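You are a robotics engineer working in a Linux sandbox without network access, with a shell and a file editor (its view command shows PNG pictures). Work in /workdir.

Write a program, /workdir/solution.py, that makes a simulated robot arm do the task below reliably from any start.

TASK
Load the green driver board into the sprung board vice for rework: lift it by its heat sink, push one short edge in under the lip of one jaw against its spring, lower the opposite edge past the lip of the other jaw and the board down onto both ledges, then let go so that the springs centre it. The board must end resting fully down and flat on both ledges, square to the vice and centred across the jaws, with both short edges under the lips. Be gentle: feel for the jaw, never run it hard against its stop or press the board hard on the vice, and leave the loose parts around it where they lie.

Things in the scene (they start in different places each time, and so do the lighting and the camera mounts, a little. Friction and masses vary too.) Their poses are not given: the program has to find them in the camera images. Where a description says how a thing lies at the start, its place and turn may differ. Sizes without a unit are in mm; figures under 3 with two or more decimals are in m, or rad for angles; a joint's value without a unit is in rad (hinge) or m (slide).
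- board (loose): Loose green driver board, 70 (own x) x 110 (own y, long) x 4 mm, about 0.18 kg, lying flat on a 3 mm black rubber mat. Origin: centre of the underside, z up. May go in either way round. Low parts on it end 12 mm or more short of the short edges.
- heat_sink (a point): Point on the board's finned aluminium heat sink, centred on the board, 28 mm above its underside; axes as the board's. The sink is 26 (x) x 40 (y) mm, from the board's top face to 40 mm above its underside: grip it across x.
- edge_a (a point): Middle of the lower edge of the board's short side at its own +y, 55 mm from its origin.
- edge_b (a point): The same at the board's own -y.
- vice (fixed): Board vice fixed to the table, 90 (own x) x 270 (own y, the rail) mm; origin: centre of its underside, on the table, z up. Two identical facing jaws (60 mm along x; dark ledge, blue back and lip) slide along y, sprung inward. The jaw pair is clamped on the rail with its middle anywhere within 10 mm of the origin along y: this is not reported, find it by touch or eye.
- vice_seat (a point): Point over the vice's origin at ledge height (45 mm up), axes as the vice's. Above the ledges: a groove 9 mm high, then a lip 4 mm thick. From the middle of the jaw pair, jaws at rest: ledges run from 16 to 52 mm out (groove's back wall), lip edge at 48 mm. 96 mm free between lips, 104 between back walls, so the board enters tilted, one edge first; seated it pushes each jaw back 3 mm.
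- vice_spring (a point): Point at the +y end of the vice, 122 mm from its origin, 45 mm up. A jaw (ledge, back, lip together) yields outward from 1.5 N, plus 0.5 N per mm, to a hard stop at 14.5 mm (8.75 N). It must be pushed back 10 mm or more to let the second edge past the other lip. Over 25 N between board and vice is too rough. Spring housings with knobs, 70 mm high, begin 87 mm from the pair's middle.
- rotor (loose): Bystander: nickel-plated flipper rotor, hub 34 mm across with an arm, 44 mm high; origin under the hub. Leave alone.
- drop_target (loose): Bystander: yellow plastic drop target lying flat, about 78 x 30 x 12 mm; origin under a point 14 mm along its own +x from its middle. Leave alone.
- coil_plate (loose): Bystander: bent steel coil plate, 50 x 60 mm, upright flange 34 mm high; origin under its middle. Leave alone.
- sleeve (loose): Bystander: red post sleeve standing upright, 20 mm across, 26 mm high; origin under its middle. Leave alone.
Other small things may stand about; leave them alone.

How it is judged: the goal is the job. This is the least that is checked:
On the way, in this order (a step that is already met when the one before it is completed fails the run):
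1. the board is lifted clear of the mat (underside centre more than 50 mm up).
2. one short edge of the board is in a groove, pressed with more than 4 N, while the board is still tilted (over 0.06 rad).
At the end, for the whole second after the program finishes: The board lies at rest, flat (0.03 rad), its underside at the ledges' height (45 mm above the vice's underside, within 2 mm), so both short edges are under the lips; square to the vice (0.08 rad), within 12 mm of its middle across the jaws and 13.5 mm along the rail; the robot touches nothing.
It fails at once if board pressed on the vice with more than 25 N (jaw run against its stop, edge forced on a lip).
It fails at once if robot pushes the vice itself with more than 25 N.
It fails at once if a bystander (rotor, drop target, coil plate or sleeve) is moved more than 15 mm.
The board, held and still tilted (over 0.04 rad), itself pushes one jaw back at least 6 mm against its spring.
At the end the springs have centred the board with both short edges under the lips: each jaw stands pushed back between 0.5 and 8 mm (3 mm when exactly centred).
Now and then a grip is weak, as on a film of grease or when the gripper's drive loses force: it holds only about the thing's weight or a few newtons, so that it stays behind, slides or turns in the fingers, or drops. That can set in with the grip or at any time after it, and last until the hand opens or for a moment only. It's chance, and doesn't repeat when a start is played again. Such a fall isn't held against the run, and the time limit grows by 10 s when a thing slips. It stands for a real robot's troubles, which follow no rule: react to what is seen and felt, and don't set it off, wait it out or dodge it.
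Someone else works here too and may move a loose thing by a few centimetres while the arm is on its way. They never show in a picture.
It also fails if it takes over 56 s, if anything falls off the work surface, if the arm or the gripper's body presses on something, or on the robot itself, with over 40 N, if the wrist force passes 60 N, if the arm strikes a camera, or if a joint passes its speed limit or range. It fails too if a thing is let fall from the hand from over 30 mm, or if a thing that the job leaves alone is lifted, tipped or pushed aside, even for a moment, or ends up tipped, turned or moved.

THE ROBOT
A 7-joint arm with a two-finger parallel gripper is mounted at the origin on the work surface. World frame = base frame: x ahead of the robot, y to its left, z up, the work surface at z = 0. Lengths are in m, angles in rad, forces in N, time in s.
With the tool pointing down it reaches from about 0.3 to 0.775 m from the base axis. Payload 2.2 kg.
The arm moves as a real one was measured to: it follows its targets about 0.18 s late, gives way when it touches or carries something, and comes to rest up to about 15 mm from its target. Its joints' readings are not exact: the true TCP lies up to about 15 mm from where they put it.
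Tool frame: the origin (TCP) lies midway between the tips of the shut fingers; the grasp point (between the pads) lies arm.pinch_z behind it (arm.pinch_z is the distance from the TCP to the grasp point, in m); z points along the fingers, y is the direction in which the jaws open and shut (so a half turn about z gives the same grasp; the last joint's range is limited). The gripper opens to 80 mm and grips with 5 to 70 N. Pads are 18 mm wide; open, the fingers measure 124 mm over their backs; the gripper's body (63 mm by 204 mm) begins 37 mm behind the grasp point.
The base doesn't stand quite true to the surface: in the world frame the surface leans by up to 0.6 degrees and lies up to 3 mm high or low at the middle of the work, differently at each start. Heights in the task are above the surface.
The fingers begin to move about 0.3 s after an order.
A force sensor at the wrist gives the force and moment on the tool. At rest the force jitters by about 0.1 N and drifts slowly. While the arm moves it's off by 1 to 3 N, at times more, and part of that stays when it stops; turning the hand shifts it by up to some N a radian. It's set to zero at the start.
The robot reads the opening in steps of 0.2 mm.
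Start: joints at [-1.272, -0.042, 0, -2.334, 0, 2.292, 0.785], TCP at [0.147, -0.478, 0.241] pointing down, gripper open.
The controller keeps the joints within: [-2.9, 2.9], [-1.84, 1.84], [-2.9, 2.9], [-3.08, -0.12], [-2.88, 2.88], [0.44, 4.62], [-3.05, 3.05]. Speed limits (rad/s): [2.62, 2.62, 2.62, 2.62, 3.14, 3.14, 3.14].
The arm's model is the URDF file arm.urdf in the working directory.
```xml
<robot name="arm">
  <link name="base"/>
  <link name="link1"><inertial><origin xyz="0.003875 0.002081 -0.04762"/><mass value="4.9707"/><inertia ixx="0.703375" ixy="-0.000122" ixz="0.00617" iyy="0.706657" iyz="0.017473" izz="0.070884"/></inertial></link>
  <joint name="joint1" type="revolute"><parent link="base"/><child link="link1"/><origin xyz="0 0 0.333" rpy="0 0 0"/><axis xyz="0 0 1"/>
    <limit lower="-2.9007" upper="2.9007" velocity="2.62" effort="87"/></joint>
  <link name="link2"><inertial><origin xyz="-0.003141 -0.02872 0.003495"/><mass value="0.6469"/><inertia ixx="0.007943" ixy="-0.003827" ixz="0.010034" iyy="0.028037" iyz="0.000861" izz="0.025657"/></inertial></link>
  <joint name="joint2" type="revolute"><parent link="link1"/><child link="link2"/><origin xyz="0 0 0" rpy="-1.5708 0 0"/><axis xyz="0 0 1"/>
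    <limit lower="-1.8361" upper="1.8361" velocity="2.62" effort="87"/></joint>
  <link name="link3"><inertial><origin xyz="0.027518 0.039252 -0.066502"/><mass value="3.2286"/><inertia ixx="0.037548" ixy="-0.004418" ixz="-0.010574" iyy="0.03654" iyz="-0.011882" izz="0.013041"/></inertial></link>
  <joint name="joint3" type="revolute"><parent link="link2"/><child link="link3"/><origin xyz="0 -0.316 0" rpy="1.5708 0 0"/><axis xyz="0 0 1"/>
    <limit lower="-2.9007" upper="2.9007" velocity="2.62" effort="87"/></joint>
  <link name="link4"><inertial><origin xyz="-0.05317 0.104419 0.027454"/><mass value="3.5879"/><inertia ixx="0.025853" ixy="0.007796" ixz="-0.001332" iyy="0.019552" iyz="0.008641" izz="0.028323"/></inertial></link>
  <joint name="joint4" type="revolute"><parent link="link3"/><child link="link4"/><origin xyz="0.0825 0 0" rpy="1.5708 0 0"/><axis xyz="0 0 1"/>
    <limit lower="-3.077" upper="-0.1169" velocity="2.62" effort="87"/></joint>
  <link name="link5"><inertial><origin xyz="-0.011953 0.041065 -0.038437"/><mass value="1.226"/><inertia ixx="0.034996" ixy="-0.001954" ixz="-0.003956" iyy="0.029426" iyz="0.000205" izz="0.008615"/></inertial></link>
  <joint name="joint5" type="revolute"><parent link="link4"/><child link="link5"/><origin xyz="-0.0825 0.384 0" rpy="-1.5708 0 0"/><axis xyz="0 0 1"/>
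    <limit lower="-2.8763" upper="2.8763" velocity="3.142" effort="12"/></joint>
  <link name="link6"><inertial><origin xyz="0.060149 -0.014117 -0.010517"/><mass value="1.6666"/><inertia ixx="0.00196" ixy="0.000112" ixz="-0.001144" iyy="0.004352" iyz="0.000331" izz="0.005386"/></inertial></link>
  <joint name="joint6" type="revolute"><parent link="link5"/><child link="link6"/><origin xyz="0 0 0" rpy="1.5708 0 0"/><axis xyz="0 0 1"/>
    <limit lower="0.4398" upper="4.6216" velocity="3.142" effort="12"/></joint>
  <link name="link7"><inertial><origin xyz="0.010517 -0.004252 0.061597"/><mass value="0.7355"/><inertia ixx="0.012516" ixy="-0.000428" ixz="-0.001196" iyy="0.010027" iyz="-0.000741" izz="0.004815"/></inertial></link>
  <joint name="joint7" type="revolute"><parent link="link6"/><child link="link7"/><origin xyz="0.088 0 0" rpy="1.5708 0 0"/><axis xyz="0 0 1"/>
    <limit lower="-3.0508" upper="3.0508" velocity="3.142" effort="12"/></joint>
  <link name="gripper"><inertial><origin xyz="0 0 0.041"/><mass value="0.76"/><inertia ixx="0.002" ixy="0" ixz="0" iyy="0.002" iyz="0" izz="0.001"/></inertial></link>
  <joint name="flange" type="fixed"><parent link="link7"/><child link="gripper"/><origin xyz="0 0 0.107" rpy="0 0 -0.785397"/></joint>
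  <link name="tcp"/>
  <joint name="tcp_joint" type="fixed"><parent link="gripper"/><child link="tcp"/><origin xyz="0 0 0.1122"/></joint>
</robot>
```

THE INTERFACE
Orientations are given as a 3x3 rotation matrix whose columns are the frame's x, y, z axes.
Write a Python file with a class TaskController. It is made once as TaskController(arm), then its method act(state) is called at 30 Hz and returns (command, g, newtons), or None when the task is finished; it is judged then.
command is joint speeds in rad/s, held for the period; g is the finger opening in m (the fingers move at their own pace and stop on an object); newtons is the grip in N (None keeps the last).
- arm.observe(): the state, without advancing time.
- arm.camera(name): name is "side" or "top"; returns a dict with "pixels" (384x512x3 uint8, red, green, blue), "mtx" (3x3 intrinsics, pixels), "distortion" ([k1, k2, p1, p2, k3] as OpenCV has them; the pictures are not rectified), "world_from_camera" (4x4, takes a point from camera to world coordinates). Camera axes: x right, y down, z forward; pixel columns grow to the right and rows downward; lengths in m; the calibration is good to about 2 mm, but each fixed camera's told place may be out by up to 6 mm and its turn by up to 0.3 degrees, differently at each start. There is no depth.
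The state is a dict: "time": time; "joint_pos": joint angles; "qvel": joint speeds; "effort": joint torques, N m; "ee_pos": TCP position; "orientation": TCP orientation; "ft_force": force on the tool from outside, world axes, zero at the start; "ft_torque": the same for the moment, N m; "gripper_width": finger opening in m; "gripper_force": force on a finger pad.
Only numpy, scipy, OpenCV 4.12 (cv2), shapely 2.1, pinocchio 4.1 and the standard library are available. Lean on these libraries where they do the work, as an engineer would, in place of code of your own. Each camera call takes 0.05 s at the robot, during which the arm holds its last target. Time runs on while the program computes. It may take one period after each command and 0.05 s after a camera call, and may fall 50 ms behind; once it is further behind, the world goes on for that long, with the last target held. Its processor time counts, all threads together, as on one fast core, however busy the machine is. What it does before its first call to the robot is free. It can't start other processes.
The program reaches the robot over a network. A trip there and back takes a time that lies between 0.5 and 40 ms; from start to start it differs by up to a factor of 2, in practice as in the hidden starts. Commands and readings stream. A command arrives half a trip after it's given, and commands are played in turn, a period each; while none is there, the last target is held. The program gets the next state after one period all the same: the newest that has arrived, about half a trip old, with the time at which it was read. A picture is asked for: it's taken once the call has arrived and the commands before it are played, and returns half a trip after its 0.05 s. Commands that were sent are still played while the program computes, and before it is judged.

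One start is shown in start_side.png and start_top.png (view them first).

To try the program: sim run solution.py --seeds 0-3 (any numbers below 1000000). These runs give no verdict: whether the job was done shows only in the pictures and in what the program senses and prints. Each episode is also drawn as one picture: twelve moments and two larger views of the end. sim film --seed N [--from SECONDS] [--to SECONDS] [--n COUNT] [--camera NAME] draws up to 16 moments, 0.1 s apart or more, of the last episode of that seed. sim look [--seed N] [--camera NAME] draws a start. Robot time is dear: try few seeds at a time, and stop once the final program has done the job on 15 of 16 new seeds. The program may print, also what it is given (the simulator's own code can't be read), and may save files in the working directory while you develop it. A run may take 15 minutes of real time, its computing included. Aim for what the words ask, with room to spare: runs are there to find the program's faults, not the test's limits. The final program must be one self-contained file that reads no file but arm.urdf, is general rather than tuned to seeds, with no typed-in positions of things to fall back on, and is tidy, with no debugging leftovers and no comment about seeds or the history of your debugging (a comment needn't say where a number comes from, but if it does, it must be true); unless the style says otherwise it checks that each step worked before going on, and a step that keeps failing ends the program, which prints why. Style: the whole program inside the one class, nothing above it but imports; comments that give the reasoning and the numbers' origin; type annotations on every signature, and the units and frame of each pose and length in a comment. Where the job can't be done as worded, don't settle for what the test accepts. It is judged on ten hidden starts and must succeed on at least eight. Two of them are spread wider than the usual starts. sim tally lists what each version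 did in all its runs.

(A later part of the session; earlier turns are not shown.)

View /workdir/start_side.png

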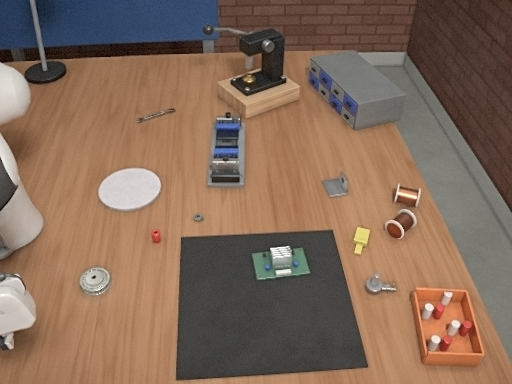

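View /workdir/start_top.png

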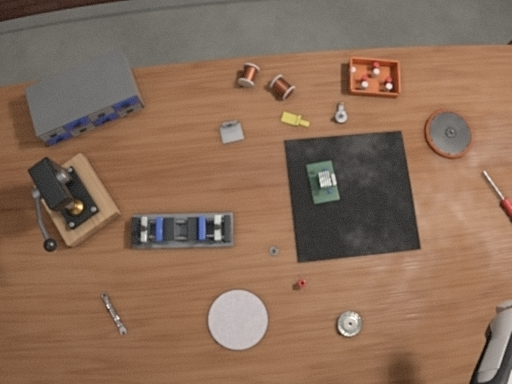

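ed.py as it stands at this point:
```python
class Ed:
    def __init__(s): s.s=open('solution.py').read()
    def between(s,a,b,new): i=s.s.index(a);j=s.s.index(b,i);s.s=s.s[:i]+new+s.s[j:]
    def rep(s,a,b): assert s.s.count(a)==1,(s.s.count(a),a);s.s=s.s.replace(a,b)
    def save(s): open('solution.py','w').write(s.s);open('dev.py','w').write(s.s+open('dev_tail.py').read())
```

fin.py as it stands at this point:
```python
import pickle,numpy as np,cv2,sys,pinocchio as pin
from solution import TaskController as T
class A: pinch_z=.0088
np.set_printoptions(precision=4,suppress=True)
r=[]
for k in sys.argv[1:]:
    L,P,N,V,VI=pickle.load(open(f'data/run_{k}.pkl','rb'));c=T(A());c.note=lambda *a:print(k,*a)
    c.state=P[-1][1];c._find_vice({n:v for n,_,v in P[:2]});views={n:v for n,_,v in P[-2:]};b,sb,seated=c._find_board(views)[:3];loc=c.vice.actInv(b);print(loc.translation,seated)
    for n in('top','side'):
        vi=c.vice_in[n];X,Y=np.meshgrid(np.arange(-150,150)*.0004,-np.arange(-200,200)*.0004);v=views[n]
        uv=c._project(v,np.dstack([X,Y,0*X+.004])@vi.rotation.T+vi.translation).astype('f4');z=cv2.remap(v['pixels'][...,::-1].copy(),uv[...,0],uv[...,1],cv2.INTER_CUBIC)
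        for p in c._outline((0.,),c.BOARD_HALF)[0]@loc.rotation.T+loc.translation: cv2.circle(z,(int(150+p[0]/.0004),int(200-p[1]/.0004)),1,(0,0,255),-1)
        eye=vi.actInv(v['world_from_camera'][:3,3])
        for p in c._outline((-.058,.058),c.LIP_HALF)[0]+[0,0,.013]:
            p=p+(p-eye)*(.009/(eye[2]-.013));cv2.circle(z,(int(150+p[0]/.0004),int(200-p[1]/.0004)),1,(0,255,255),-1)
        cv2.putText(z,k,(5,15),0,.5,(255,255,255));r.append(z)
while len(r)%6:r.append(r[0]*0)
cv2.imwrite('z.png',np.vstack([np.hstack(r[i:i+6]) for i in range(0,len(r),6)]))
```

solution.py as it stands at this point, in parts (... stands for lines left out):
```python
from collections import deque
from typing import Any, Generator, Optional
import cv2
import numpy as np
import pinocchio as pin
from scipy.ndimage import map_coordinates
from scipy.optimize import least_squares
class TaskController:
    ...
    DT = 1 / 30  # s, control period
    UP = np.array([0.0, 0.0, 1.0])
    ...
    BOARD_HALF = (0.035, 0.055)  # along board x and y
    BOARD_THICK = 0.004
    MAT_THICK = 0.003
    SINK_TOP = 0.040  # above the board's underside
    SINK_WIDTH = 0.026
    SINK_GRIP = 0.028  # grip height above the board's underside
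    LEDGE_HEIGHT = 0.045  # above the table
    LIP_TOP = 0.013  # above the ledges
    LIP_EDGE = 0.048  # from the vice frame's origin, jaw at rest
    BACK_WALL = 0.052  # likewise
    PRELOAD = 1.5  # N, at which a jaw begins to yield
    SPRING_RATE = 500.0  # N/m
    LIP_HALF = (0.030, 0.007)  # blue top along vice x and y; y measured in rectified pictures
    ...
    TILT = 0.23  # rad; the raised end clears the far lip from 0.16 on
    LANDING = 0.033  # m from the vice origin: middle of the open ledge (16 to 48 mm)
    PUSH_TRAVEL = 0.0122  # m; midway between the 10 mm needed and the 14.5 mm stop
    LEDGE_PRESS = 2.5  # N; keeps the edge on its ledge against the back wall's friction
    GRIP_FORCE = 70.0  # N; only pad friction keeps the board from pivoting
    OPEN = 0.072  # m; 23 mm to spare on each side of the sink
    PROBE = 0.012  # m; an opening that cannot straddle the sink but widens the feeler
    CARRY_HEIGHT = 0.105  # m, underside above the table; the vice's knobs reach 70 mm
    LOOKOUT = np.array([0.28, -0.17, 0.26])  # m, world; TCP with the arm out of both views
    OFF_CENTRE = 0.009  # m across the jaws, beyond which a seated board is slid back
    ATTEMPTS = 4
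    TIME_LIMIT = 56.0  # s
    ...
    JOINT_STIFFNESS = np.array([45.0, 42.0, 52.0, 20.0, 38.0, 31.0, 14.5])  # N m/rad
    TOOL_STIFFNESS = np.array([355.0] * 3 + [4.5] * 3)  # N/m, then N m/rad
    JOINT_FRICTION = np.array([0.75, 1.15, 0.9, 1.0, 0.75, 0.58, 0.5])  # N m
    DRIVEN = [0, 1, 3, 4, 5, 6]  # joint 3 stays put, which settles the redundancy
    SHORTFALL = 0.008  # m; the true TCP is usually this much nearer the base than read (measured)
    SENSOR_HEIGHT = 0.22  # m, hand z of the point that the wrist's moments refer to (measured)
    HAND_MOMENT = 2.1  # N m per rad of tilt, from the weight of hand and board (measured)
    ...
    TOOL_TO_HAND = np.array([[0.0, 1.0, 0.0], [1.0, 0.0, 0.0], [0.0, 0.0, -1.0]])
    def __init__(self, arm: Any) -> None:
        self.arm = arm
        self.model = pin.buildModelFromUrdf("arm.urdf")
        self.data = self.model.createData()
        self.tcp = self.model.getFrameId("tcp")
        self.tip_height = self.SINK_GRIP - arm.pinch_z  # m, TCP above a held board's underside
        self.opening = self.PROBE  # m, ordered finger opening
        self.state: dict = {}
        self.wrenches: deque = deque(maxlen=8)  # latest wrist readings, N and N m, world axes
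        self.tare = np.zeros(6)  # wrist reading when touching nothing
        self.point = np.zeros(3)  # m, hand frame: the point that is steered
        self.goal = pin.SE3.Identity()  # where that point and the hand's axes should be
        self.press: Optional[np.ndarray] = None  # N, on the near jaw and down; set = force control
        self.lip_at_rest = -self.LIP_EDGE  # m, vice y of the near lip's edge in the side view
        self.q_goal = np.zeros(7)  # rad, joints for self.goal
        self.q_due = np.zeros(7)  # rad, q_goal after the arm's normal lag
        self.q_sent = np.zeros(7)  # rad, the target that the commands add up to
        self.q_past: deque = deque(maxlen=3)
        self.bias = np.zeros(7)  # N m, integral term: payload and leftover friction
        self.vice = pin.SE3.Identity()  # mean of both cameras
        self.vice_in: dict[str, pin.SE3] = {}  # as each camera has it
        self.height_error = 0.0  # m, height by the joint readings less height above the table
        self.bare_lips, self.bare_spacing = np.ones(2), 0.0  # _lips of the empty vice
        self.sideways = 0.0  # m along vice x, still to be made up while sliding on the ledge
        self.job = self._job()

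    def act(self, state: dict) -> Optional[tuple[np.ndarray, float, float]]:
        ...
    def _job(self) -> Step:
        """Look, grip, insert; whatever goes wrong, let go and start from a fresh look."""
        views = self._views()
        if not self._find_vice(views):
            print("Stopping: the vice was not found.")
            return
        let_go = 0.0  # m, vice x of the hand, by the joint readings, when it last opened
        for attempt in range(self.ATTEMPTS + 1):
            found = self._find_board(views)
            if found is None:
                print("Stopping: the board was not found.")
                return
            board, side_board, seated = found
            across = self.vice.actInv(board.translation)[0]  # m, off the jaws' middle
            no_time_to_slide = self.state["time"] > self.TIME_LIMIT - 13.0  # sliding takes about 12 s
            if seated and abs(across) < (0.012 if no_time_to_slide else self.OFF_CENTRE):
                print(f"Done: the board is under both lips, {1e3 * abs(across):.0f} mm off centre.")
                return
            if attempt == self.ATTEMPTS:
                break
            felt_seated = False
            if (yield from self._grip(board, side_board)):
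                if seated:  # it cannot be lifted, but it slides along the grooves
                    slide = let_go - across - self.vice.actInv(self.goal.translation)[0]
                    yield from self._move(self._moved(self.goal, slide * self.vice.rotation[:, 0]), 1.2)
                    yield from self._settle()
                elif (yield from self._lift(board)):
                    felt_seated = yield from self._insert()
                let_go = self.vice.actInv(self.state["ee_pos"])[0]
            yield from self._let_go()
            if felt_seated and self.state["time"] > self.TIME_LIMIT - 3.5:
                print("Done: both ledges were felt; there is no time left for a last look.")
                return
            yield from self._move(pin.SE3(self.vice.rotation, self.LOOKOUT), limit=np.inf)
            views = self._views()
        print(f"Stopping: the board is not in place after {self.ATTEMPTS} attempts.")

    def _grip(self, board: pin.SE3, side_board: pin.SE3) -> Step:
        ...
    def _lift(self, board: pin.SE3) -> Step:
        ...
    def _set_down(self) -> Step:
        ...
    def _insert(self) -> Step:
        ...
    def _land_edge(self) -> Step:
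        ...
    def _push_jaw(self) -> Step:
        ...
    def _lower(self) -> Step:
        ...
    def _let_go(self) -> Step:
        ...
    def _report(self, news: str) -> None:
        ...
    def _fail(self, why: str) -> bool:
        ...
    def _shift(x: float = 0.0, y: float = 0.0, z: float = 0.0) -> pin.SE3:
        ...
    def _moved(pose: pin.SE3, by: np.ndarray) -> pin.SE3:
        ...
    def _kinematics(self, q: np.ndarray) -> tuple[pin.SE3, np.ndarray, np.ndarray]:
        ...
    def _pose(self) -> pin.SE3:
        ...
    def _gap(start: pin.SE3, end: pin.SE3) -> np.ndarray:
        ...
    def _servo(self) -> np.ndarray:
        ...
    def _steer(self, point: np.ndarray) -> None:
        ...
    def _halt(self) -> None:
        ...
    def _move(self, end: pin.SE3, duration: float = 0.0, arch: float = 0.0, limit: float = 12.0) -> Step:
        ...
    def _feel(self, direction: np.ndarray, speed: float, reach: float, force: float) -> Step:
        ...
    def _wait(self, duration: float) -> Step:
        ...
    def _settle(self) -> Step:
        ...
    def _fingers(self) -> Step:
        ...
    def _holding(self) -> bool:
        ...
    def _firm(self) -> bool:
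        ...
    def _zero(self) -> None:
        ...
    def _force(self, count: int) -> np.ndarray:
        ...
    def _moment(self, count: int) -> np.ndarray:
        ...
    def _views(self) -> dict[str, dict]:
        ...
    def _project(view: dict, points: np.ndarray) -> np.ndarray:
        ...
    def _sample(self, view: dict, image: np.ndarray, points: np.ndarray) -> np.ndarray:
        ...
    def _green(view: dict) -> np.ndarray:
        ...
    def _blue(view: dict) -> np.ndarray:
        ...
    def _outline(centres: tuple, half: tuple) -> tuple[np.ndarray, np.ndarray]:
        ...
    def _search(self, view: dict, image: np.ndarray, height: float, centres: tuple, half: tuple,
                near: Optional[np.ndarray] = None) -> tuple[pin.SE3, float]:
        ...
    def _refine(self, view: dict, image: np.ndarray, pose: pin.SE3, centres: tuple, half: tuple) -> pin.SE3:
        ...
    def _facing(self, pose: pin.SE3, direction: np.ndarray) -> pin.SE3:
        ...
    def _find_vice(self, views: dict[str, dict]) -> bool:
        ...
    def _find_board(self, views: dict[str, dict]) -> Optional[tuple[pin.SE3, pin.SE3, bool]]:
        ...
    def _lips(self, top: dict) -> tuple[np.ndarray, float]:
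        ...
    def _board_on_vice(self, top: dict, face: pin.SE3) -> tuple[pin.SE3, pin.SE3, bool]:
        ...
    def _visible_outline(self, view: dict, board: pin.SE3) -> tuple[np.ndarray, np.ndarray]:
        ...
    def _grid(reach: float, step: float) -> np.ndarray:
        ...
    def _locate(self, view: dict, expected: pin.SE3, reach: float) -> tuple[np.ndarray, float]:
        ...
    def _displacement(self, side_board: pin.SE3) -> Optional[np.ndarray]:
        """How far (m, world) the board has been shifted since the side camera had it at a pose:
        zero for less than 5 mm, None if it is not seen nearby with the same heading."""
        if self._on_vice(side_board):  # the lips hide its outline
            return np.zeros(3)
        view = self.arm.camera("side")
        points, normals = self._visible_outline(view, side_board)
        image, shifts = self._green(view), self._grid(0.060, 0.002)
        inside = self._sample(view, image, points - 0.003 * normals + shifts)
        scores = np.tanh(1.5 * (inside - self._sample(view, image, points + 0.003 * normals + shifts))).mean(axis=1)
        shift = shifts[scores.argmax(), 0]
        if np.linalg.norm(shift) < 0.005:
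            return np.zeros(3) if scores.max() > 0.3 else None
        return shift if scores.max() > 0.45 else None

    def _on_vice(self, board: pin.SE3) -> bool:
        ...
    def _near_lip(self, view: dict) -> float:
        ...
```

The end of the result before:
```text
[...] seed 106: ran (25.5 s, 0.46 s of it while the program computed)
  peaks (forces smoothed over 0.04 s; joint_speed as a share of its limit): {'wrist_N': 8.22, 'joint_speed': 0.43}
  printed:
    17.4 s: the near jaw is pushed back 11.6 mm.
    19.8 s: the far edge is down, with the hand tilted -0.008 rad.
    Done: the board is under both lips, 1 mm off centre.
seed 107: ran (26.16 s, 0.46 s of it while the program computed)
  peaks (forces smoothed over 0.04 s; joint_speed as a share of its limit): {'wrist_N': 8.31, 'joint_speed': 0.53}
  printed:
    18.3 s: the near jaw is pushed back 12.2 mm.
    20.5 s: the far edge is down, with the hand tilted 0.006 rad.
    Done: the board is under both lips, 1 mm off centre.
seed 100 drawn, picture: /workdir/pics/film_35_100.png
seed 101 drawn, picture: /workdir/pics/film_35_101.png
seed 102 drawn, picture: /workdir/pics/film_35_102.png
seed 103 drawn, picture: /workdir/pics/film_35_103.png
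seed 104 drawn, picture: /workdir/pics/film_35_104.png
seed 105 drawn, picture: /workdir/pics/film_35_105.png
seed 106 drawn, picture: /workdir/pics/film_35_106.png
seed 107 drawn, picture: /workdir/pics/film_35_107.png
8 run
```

```bash
cd /workdir; sim run solution.py --seeds 108-115; python3 - <<'E'
import cv2,glob,numpy as np
r=[]
for s in range(100,116):
    im=cv2.imread(sorted(glob.glob(f'pics/film_*_{s}.png'))[-1]);pair=[]
    for v in(im[675:,:600],im[675:,600:]):
        b,g,rr=cv2.split(v.astype('f4'));f=cv2.blur(np.clip(g-np.maximum(b,rr),0,25),(25,25));_,_,_,l=cv2.minMaxLoc(f)
        pair.append(cv2.resize(cv2.getRectSubPix(v,(80,80),l),None,fx=3,fy=3,interpolation=cv2.INTER_CUBIC))
    z=np.hstack(pair);cv2.putText(z,str(s),(4,18),0,.6,(0,255,255),2);r.append(z)
cv2.imwrite('z.png',np.vstack([np.hstack(r[i:i+4]) for i in range(0,16,4)]))
E
```

View /workdir/z.png

```text
seed 108: ran (26.74 s, 0.68 s of it while the program computed)
  peaks (forces smoothed over 0.04 s; joint_speed as a share of its limit): {'wrist_N': 5.61, 'joint_speed': 0.52}; upsets: ['board was moved 27 mm at 1.5 s']
  printed:
    2.6 s: the board is no longer where it was seen.
    9.4 s: the board has been moved.
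    16.1 s: the board has been moved.
    22.9 s: the board has been moved.
    Stopping: the board is not in place after 4 attempts.
seed 109: ran (25.16 s, 0.46 s of it while the program computed)
  peaks (forces smoothed over 0.04 s; joint_speed as a share of its limit): {'wrist_N': 8.26, 'joint_speed': 0.43}
  printed:
    17.2 s: the near jaw is pushed back 11.6 mm.
    19.4 s: the far edge is down, with the hand tilted 0.006 rad.
    Done: the board is under both lips, 5 mm off centre.
seed 110: ran (26.29 s, 0.48 s of it while the program computed)
  peaks (forces smoothed over 0.04 s; joint_speed as a share of its limit): {'wrist_N': 8.1, 'joint_speed': 0.43}
  printed:
    17.9 s: the near jaw is pushed back 12.1 mm.
    20.5 s: the far edge is down, with the hand tilted -0.015 rad.
    Done: the board is under both lips, 2 mm off centre.
seed 111: ran (26.02 s, 0.45 s of it while the program computed)
  peaks (forces smoothed over 0.04 s; joint_speed as a share of its limit): {'wrist_N': 8.04, 'joint_speed': 0.46}
  printed:
    17.5 s: the near jaw is pushed back 11.6 mm.
    20.2 s: the far edge is down, with the hand tilted -0.022 rad.
    Done: the board is under both lips, 2 mm off centre.
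seed 112: ran (25.25 s, 0.45 s of it while the program computed)
  peaks (forces smoothed over 0.04 s; joint_speed as a share of its limit): {'wrist_N': 8.41, 'joint_speed': 0.42}
  printed:
    17.3 s: the near jaw is pushed back 12.3 mm.
    19.5 s: the far edge is down, with the hand tilted 0.008 rad.
    Done: the board is under both lips, 4 mm off centre.
seed 113: ran (26.27 s, 0.46 s of it while the program computed)
  peaks (forces smoothed over 0.04 s; joint_speed as a share of its limit): {'wrist_N': 8.47, 'joint_speed': 0.51}
  printed:
    18.4 s: the near jaw is pushed back 12.4 mm.
    20.6 s: the far edge is down, with the hand tilted 0.014 rad.
    Done: the board is under both lips, 0 mm off centre.
seed 114: ran (26.91 s, 0.47 s of it while the program computed)
  peaks (forces smoothed over 0.04 s; joint_speed as a share of its limit): {'wrist_N': 8.42, 'joint_speed': 0.56}
  printed:
    17.6 s: the near jaw is pushed back 11.5 mm.
    21.0 s: the far edge is down, with the hand tilted -0.061 rad.
    Done: the board is under both lips, 3 mm off centre.
seed 115: ran (26.58 s, 0.44 s of it while the program computed)
  peaks (forces smoothed over 0.04 s; joint_speed as a share of its limit): {'wrist_N': 8.12, 'joint_speed': 0.49}
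  printed:
    18.5 s: the near jaw is pushed back 11.5 mm.
    20.5 s: the far edge is down, with the hand tilted 0.019 rad.
    Done: the board is under both lips, 1 mm off centre.
seed 108 drawn, picture: /workdir/pics/film_43_108.png
seed 109 drawn, picture: /workdir/pics/film_43_109.png
seed 110 drawn, picture: /workdir/pics/film_43_110.png
seed 111 drawn, picture: /workdir/pics/film_43_111.png
seed 112 drawn, picture: /workdir/pics/film_43_112.png
seed 113 drawn, picture: /workdir/pics/film_43_113.png
seed 114 drawn, picture: /workdir/pics/film_43_114.png
seed 115 drawn, picture: /workdir/pics/film_43_115.png
8 run
```

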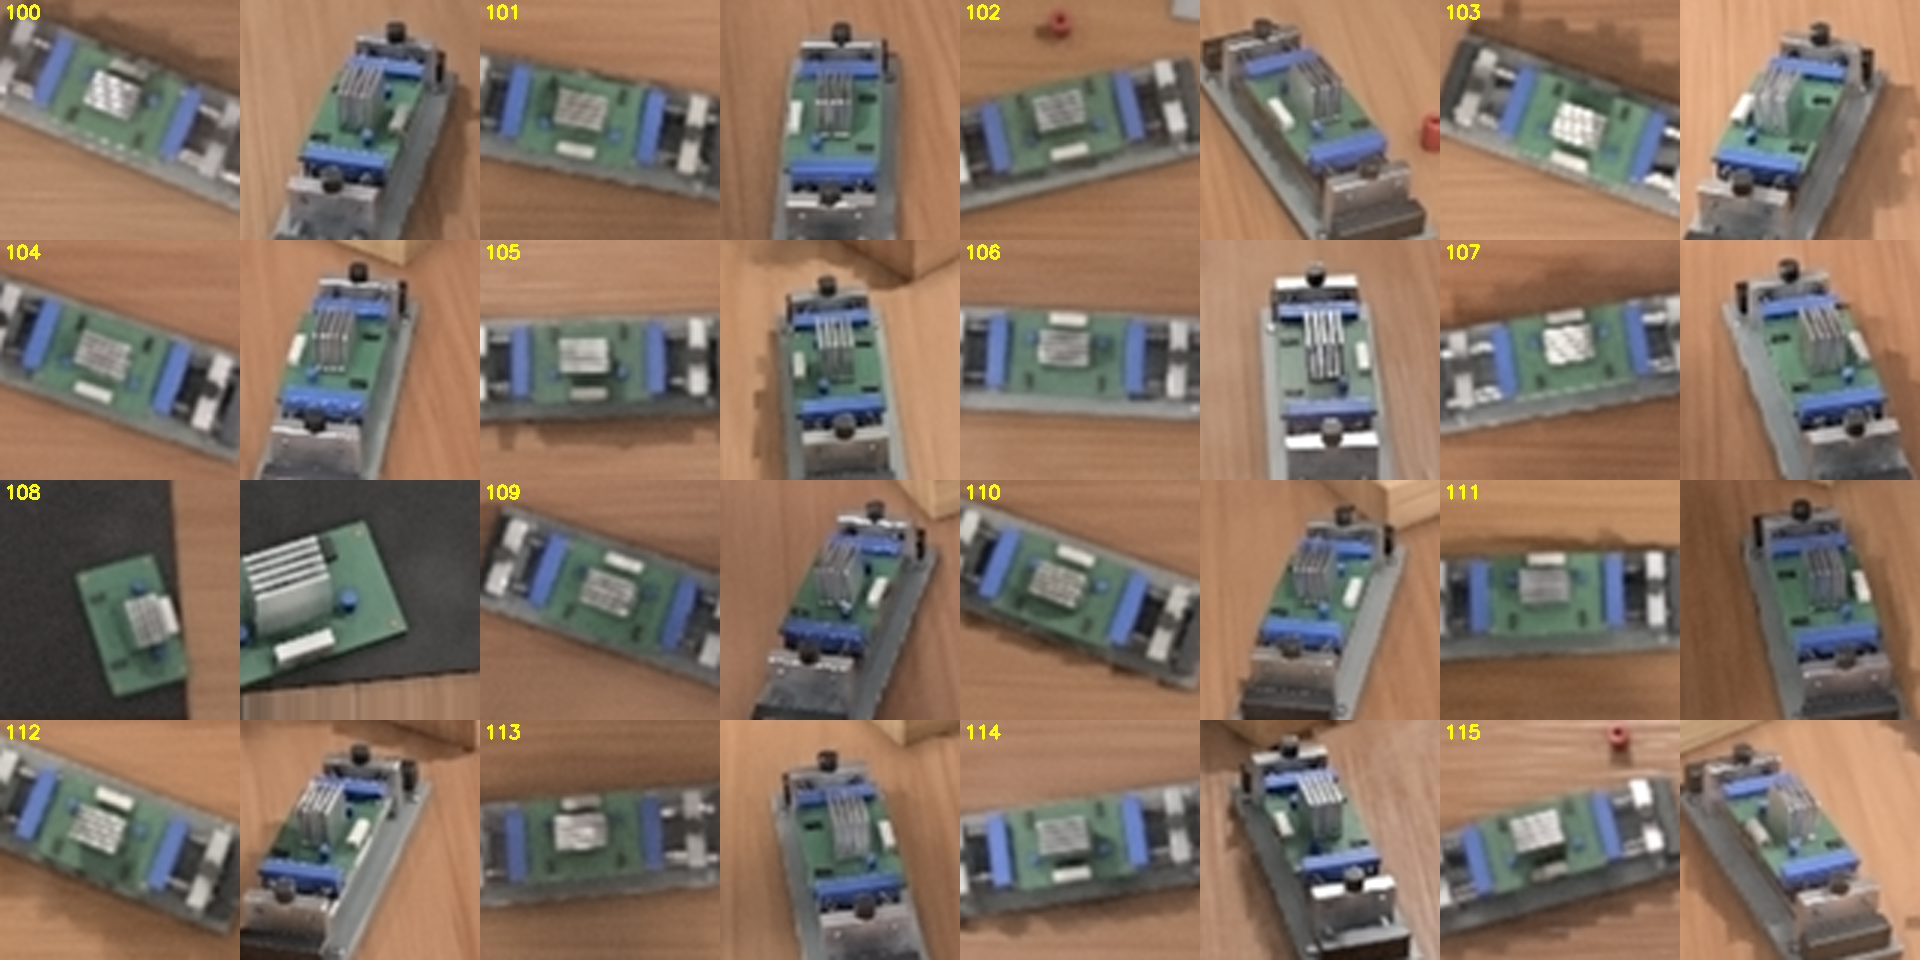

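```bash
cd /workdir; cp solution.py validated.py; sim film --seed 108 --from 7.3 --to 9.4 --n 4 --camera side; sim tally | tail -3
```

View /workdir/pics/film_43_108.png

```text
picture: /workdir/pics/part_1_108.png
version 7, dev.py: 3 runs, on seeds 0-2; peak wrist force 9 N, highest fall 0 mm, largest shift of a thing to be left alone 0 mm
version 8, weak.py: 4 runs, on seeds 6-9; peak wrist force 10 N, highest fall 7 mm, largest shift of a thing to be left alone 0 mm
version 9, solution.py as it stands: 16 runs, on seeds 100-115; peak wrist force 8 N, highest fall 0 mm, largest shift of a thing to be left alone 0 mm
```

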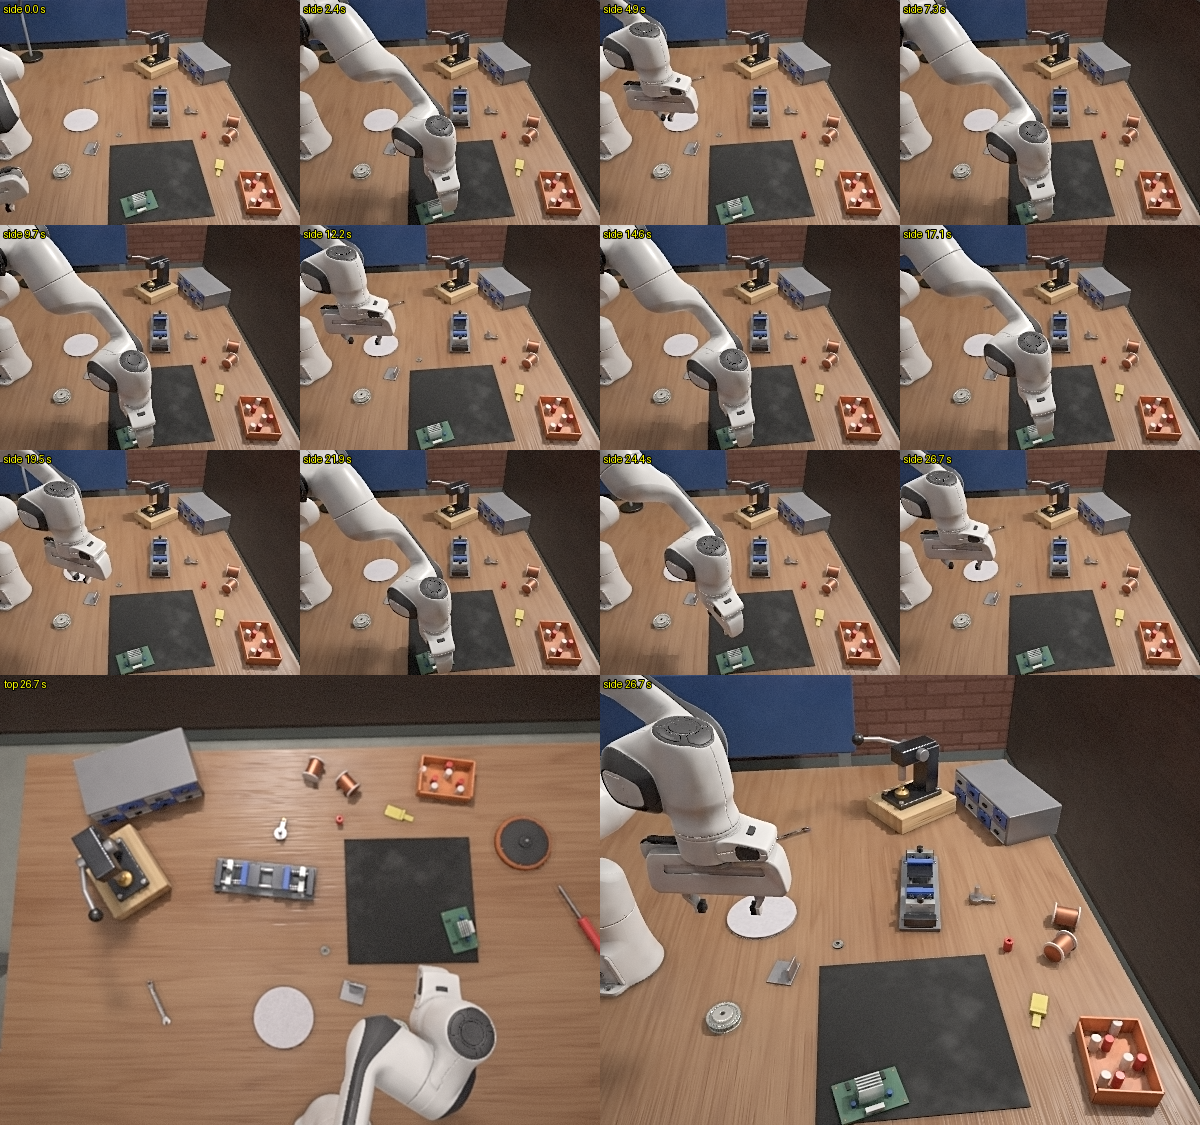

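```bash
cd /workdir; python3 - <<'E'
from ed import Ed
e=Ed();rep=e.rep
rep("        for attempt in range(self.ATTEMPTS + 1):\n","        last_place = np.full(3, np.inf)  # m, world; the board at the previous look\n        for attempt in range(self.ATTEMPTS + 1):\n")
rep('''            felt_seated = False
''','''            # Under the hand the side camera may see too little of the board and take it for
            # moved. If two clear looks find it in the same place, rely on those instead.
            self.watch_board = np.linalg.norm(board.translation - last_place) > 0.005
            last_place = board.translation.copy()
            felt_seated = False
''')
rep("        if self._on_vice(side_board):  # the lips hide its outline\n","        if not self.watch_board or self._on_vice(side_board):  # there the lips hide its outline\n")
rep("        self.job = self._job()","        self.watch_board = True  # whether to check, hand overhead, that the board has not moved\n        self.job = self._job()")
e.save()
E
diff validated.py solution.py; awk 'length>120' solution.py
cat > replay.py <<'E'
import pickle,numpy as np,validated,solution
# 1. recorded states and pictures: both versions must give the same commands
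for k in (37440,26348,86377):
    L,P,*_=pickle.load(open(f'data/run_{k}.pkl','rb'));out=[]
    for mod in(validated,solution):
        class A:
            pinch_z=.0088
            def camera(s,n): return min((p for p in P if p[0]==n),key=lambda p:abs(p[1]['time']-c.state['time']))[2]
        c=mod.TaskController(A());r=[]
        for l in L:
            x=c.act(l)
            if x is None:break
            r.append(np.r_[x[0],x[1:]])
        out.append(np.array(r))
    print(k,len(out[0]),'identical:',np.array_equal(*out))
# 2. ideal arm, side view blanked whenever the hand is low: old gives up, new goes on to grip
L,P,*_=pickle.load(open('data/run_37440.pkl','rb'))
for mod in(validated,solution):
    print(mod.__name__)
    class A:
        pinch_z=.0088
        def camera(s,n):
            v=[p for p in P if p[0]==n][0][2]
            return dict(v,pixels=v['pixels']*0+50) if c.state['ee_pos'][2]<.15 else v
    c=mod.TaskController(A());st=dict(L[0])
    for i in range(1500):
        x=c.act(st)
        if x is None:break
        p=(c.goal*c._shift(*-c.point)).translation;touch=x[1]==c.PROBE and p[2]<.045;shut=x[1]==0
        st=dict(st,time=i/30,joint_pos=c.q_goal.copy(),ee_pos=p,ft_force=np.array([0,0,4.*touch]),gripper_width=.026 if shut else x[1],gripper_force=69.*shut)
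        if shut and p[2]>.1: print('gripped and lifted at %.1f s'%st['time']);break
E
python3 replay.py
```

```text
91a92
>         self.watch_board = True  # whether to check, hand overhead, that the board has not moved
116a118
>         last_place = np.full(3, np.inf)  # m, world; the board at the previous look
129a132,135
>             # Under the hand the side camera may see too little of the board and take it for
>             # moved. If two clear looks find it in the same place, rely on those instead.
>             self.watch_board = np.linalg.norm(board.translation - last_place) > 0.005
>             last_place = board.translation.copy()
760c766
<         if self._on_vice(side_board):  # the lips hide its outline
---
>         if not self.watch_board or self._on_vice(side_board):  # there the lips hide its outline
17.1 s: the near jaw is pushed back 12.6 mm.
19.4 s: the far edge is down, with the hand tilted 0.008 rad.
Done: the board is under both lips, 5 mm off centre.
17.1 s: the near jaw is pushed back 12.6 mm.
19.4 s: the far edge is down, with the hand tilted 0.008 rad.
Done: the board is under both lips, 5 mm off centre.
37440 692 identical: True
18.7 s: the near jaw is pushed back 11.8 mm.
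21.4 s: the far edge is down, with the hand tilted -0.008 rad.
Done: the board is under both lips, 4 mm off centre.
18.7 s: the near jaw is pushed back 11.8 mm.
21.4 s: the far edge is down, with the hand tilted -0.008 rad.
Done: the board is under both lips, 4 mm off centre.
26348 763 identical: True
8.8 s: the heat sink was not felt.
13.9 s: the board is no longer where it was seen.
Done: the board is under both lips, 3 mm off centre.
8.8 s: the heat sink was not felt.
25.3 s: the held board was not seen clearly, going by touch alone.
86377 472 identical: False
validated
2.5 s: the board is no longer where it was seen.
6.7 s: the board is no longer where it was seen.
10.9 s: the board is no longer where it was seen.
15.2 s: the board is no longer where it was seen.
Stopping: the board is not in place after 4 attempts.
solution
2.5 s: the board is no longer where it was seen.
gripped and lifted at 10.5 s
```

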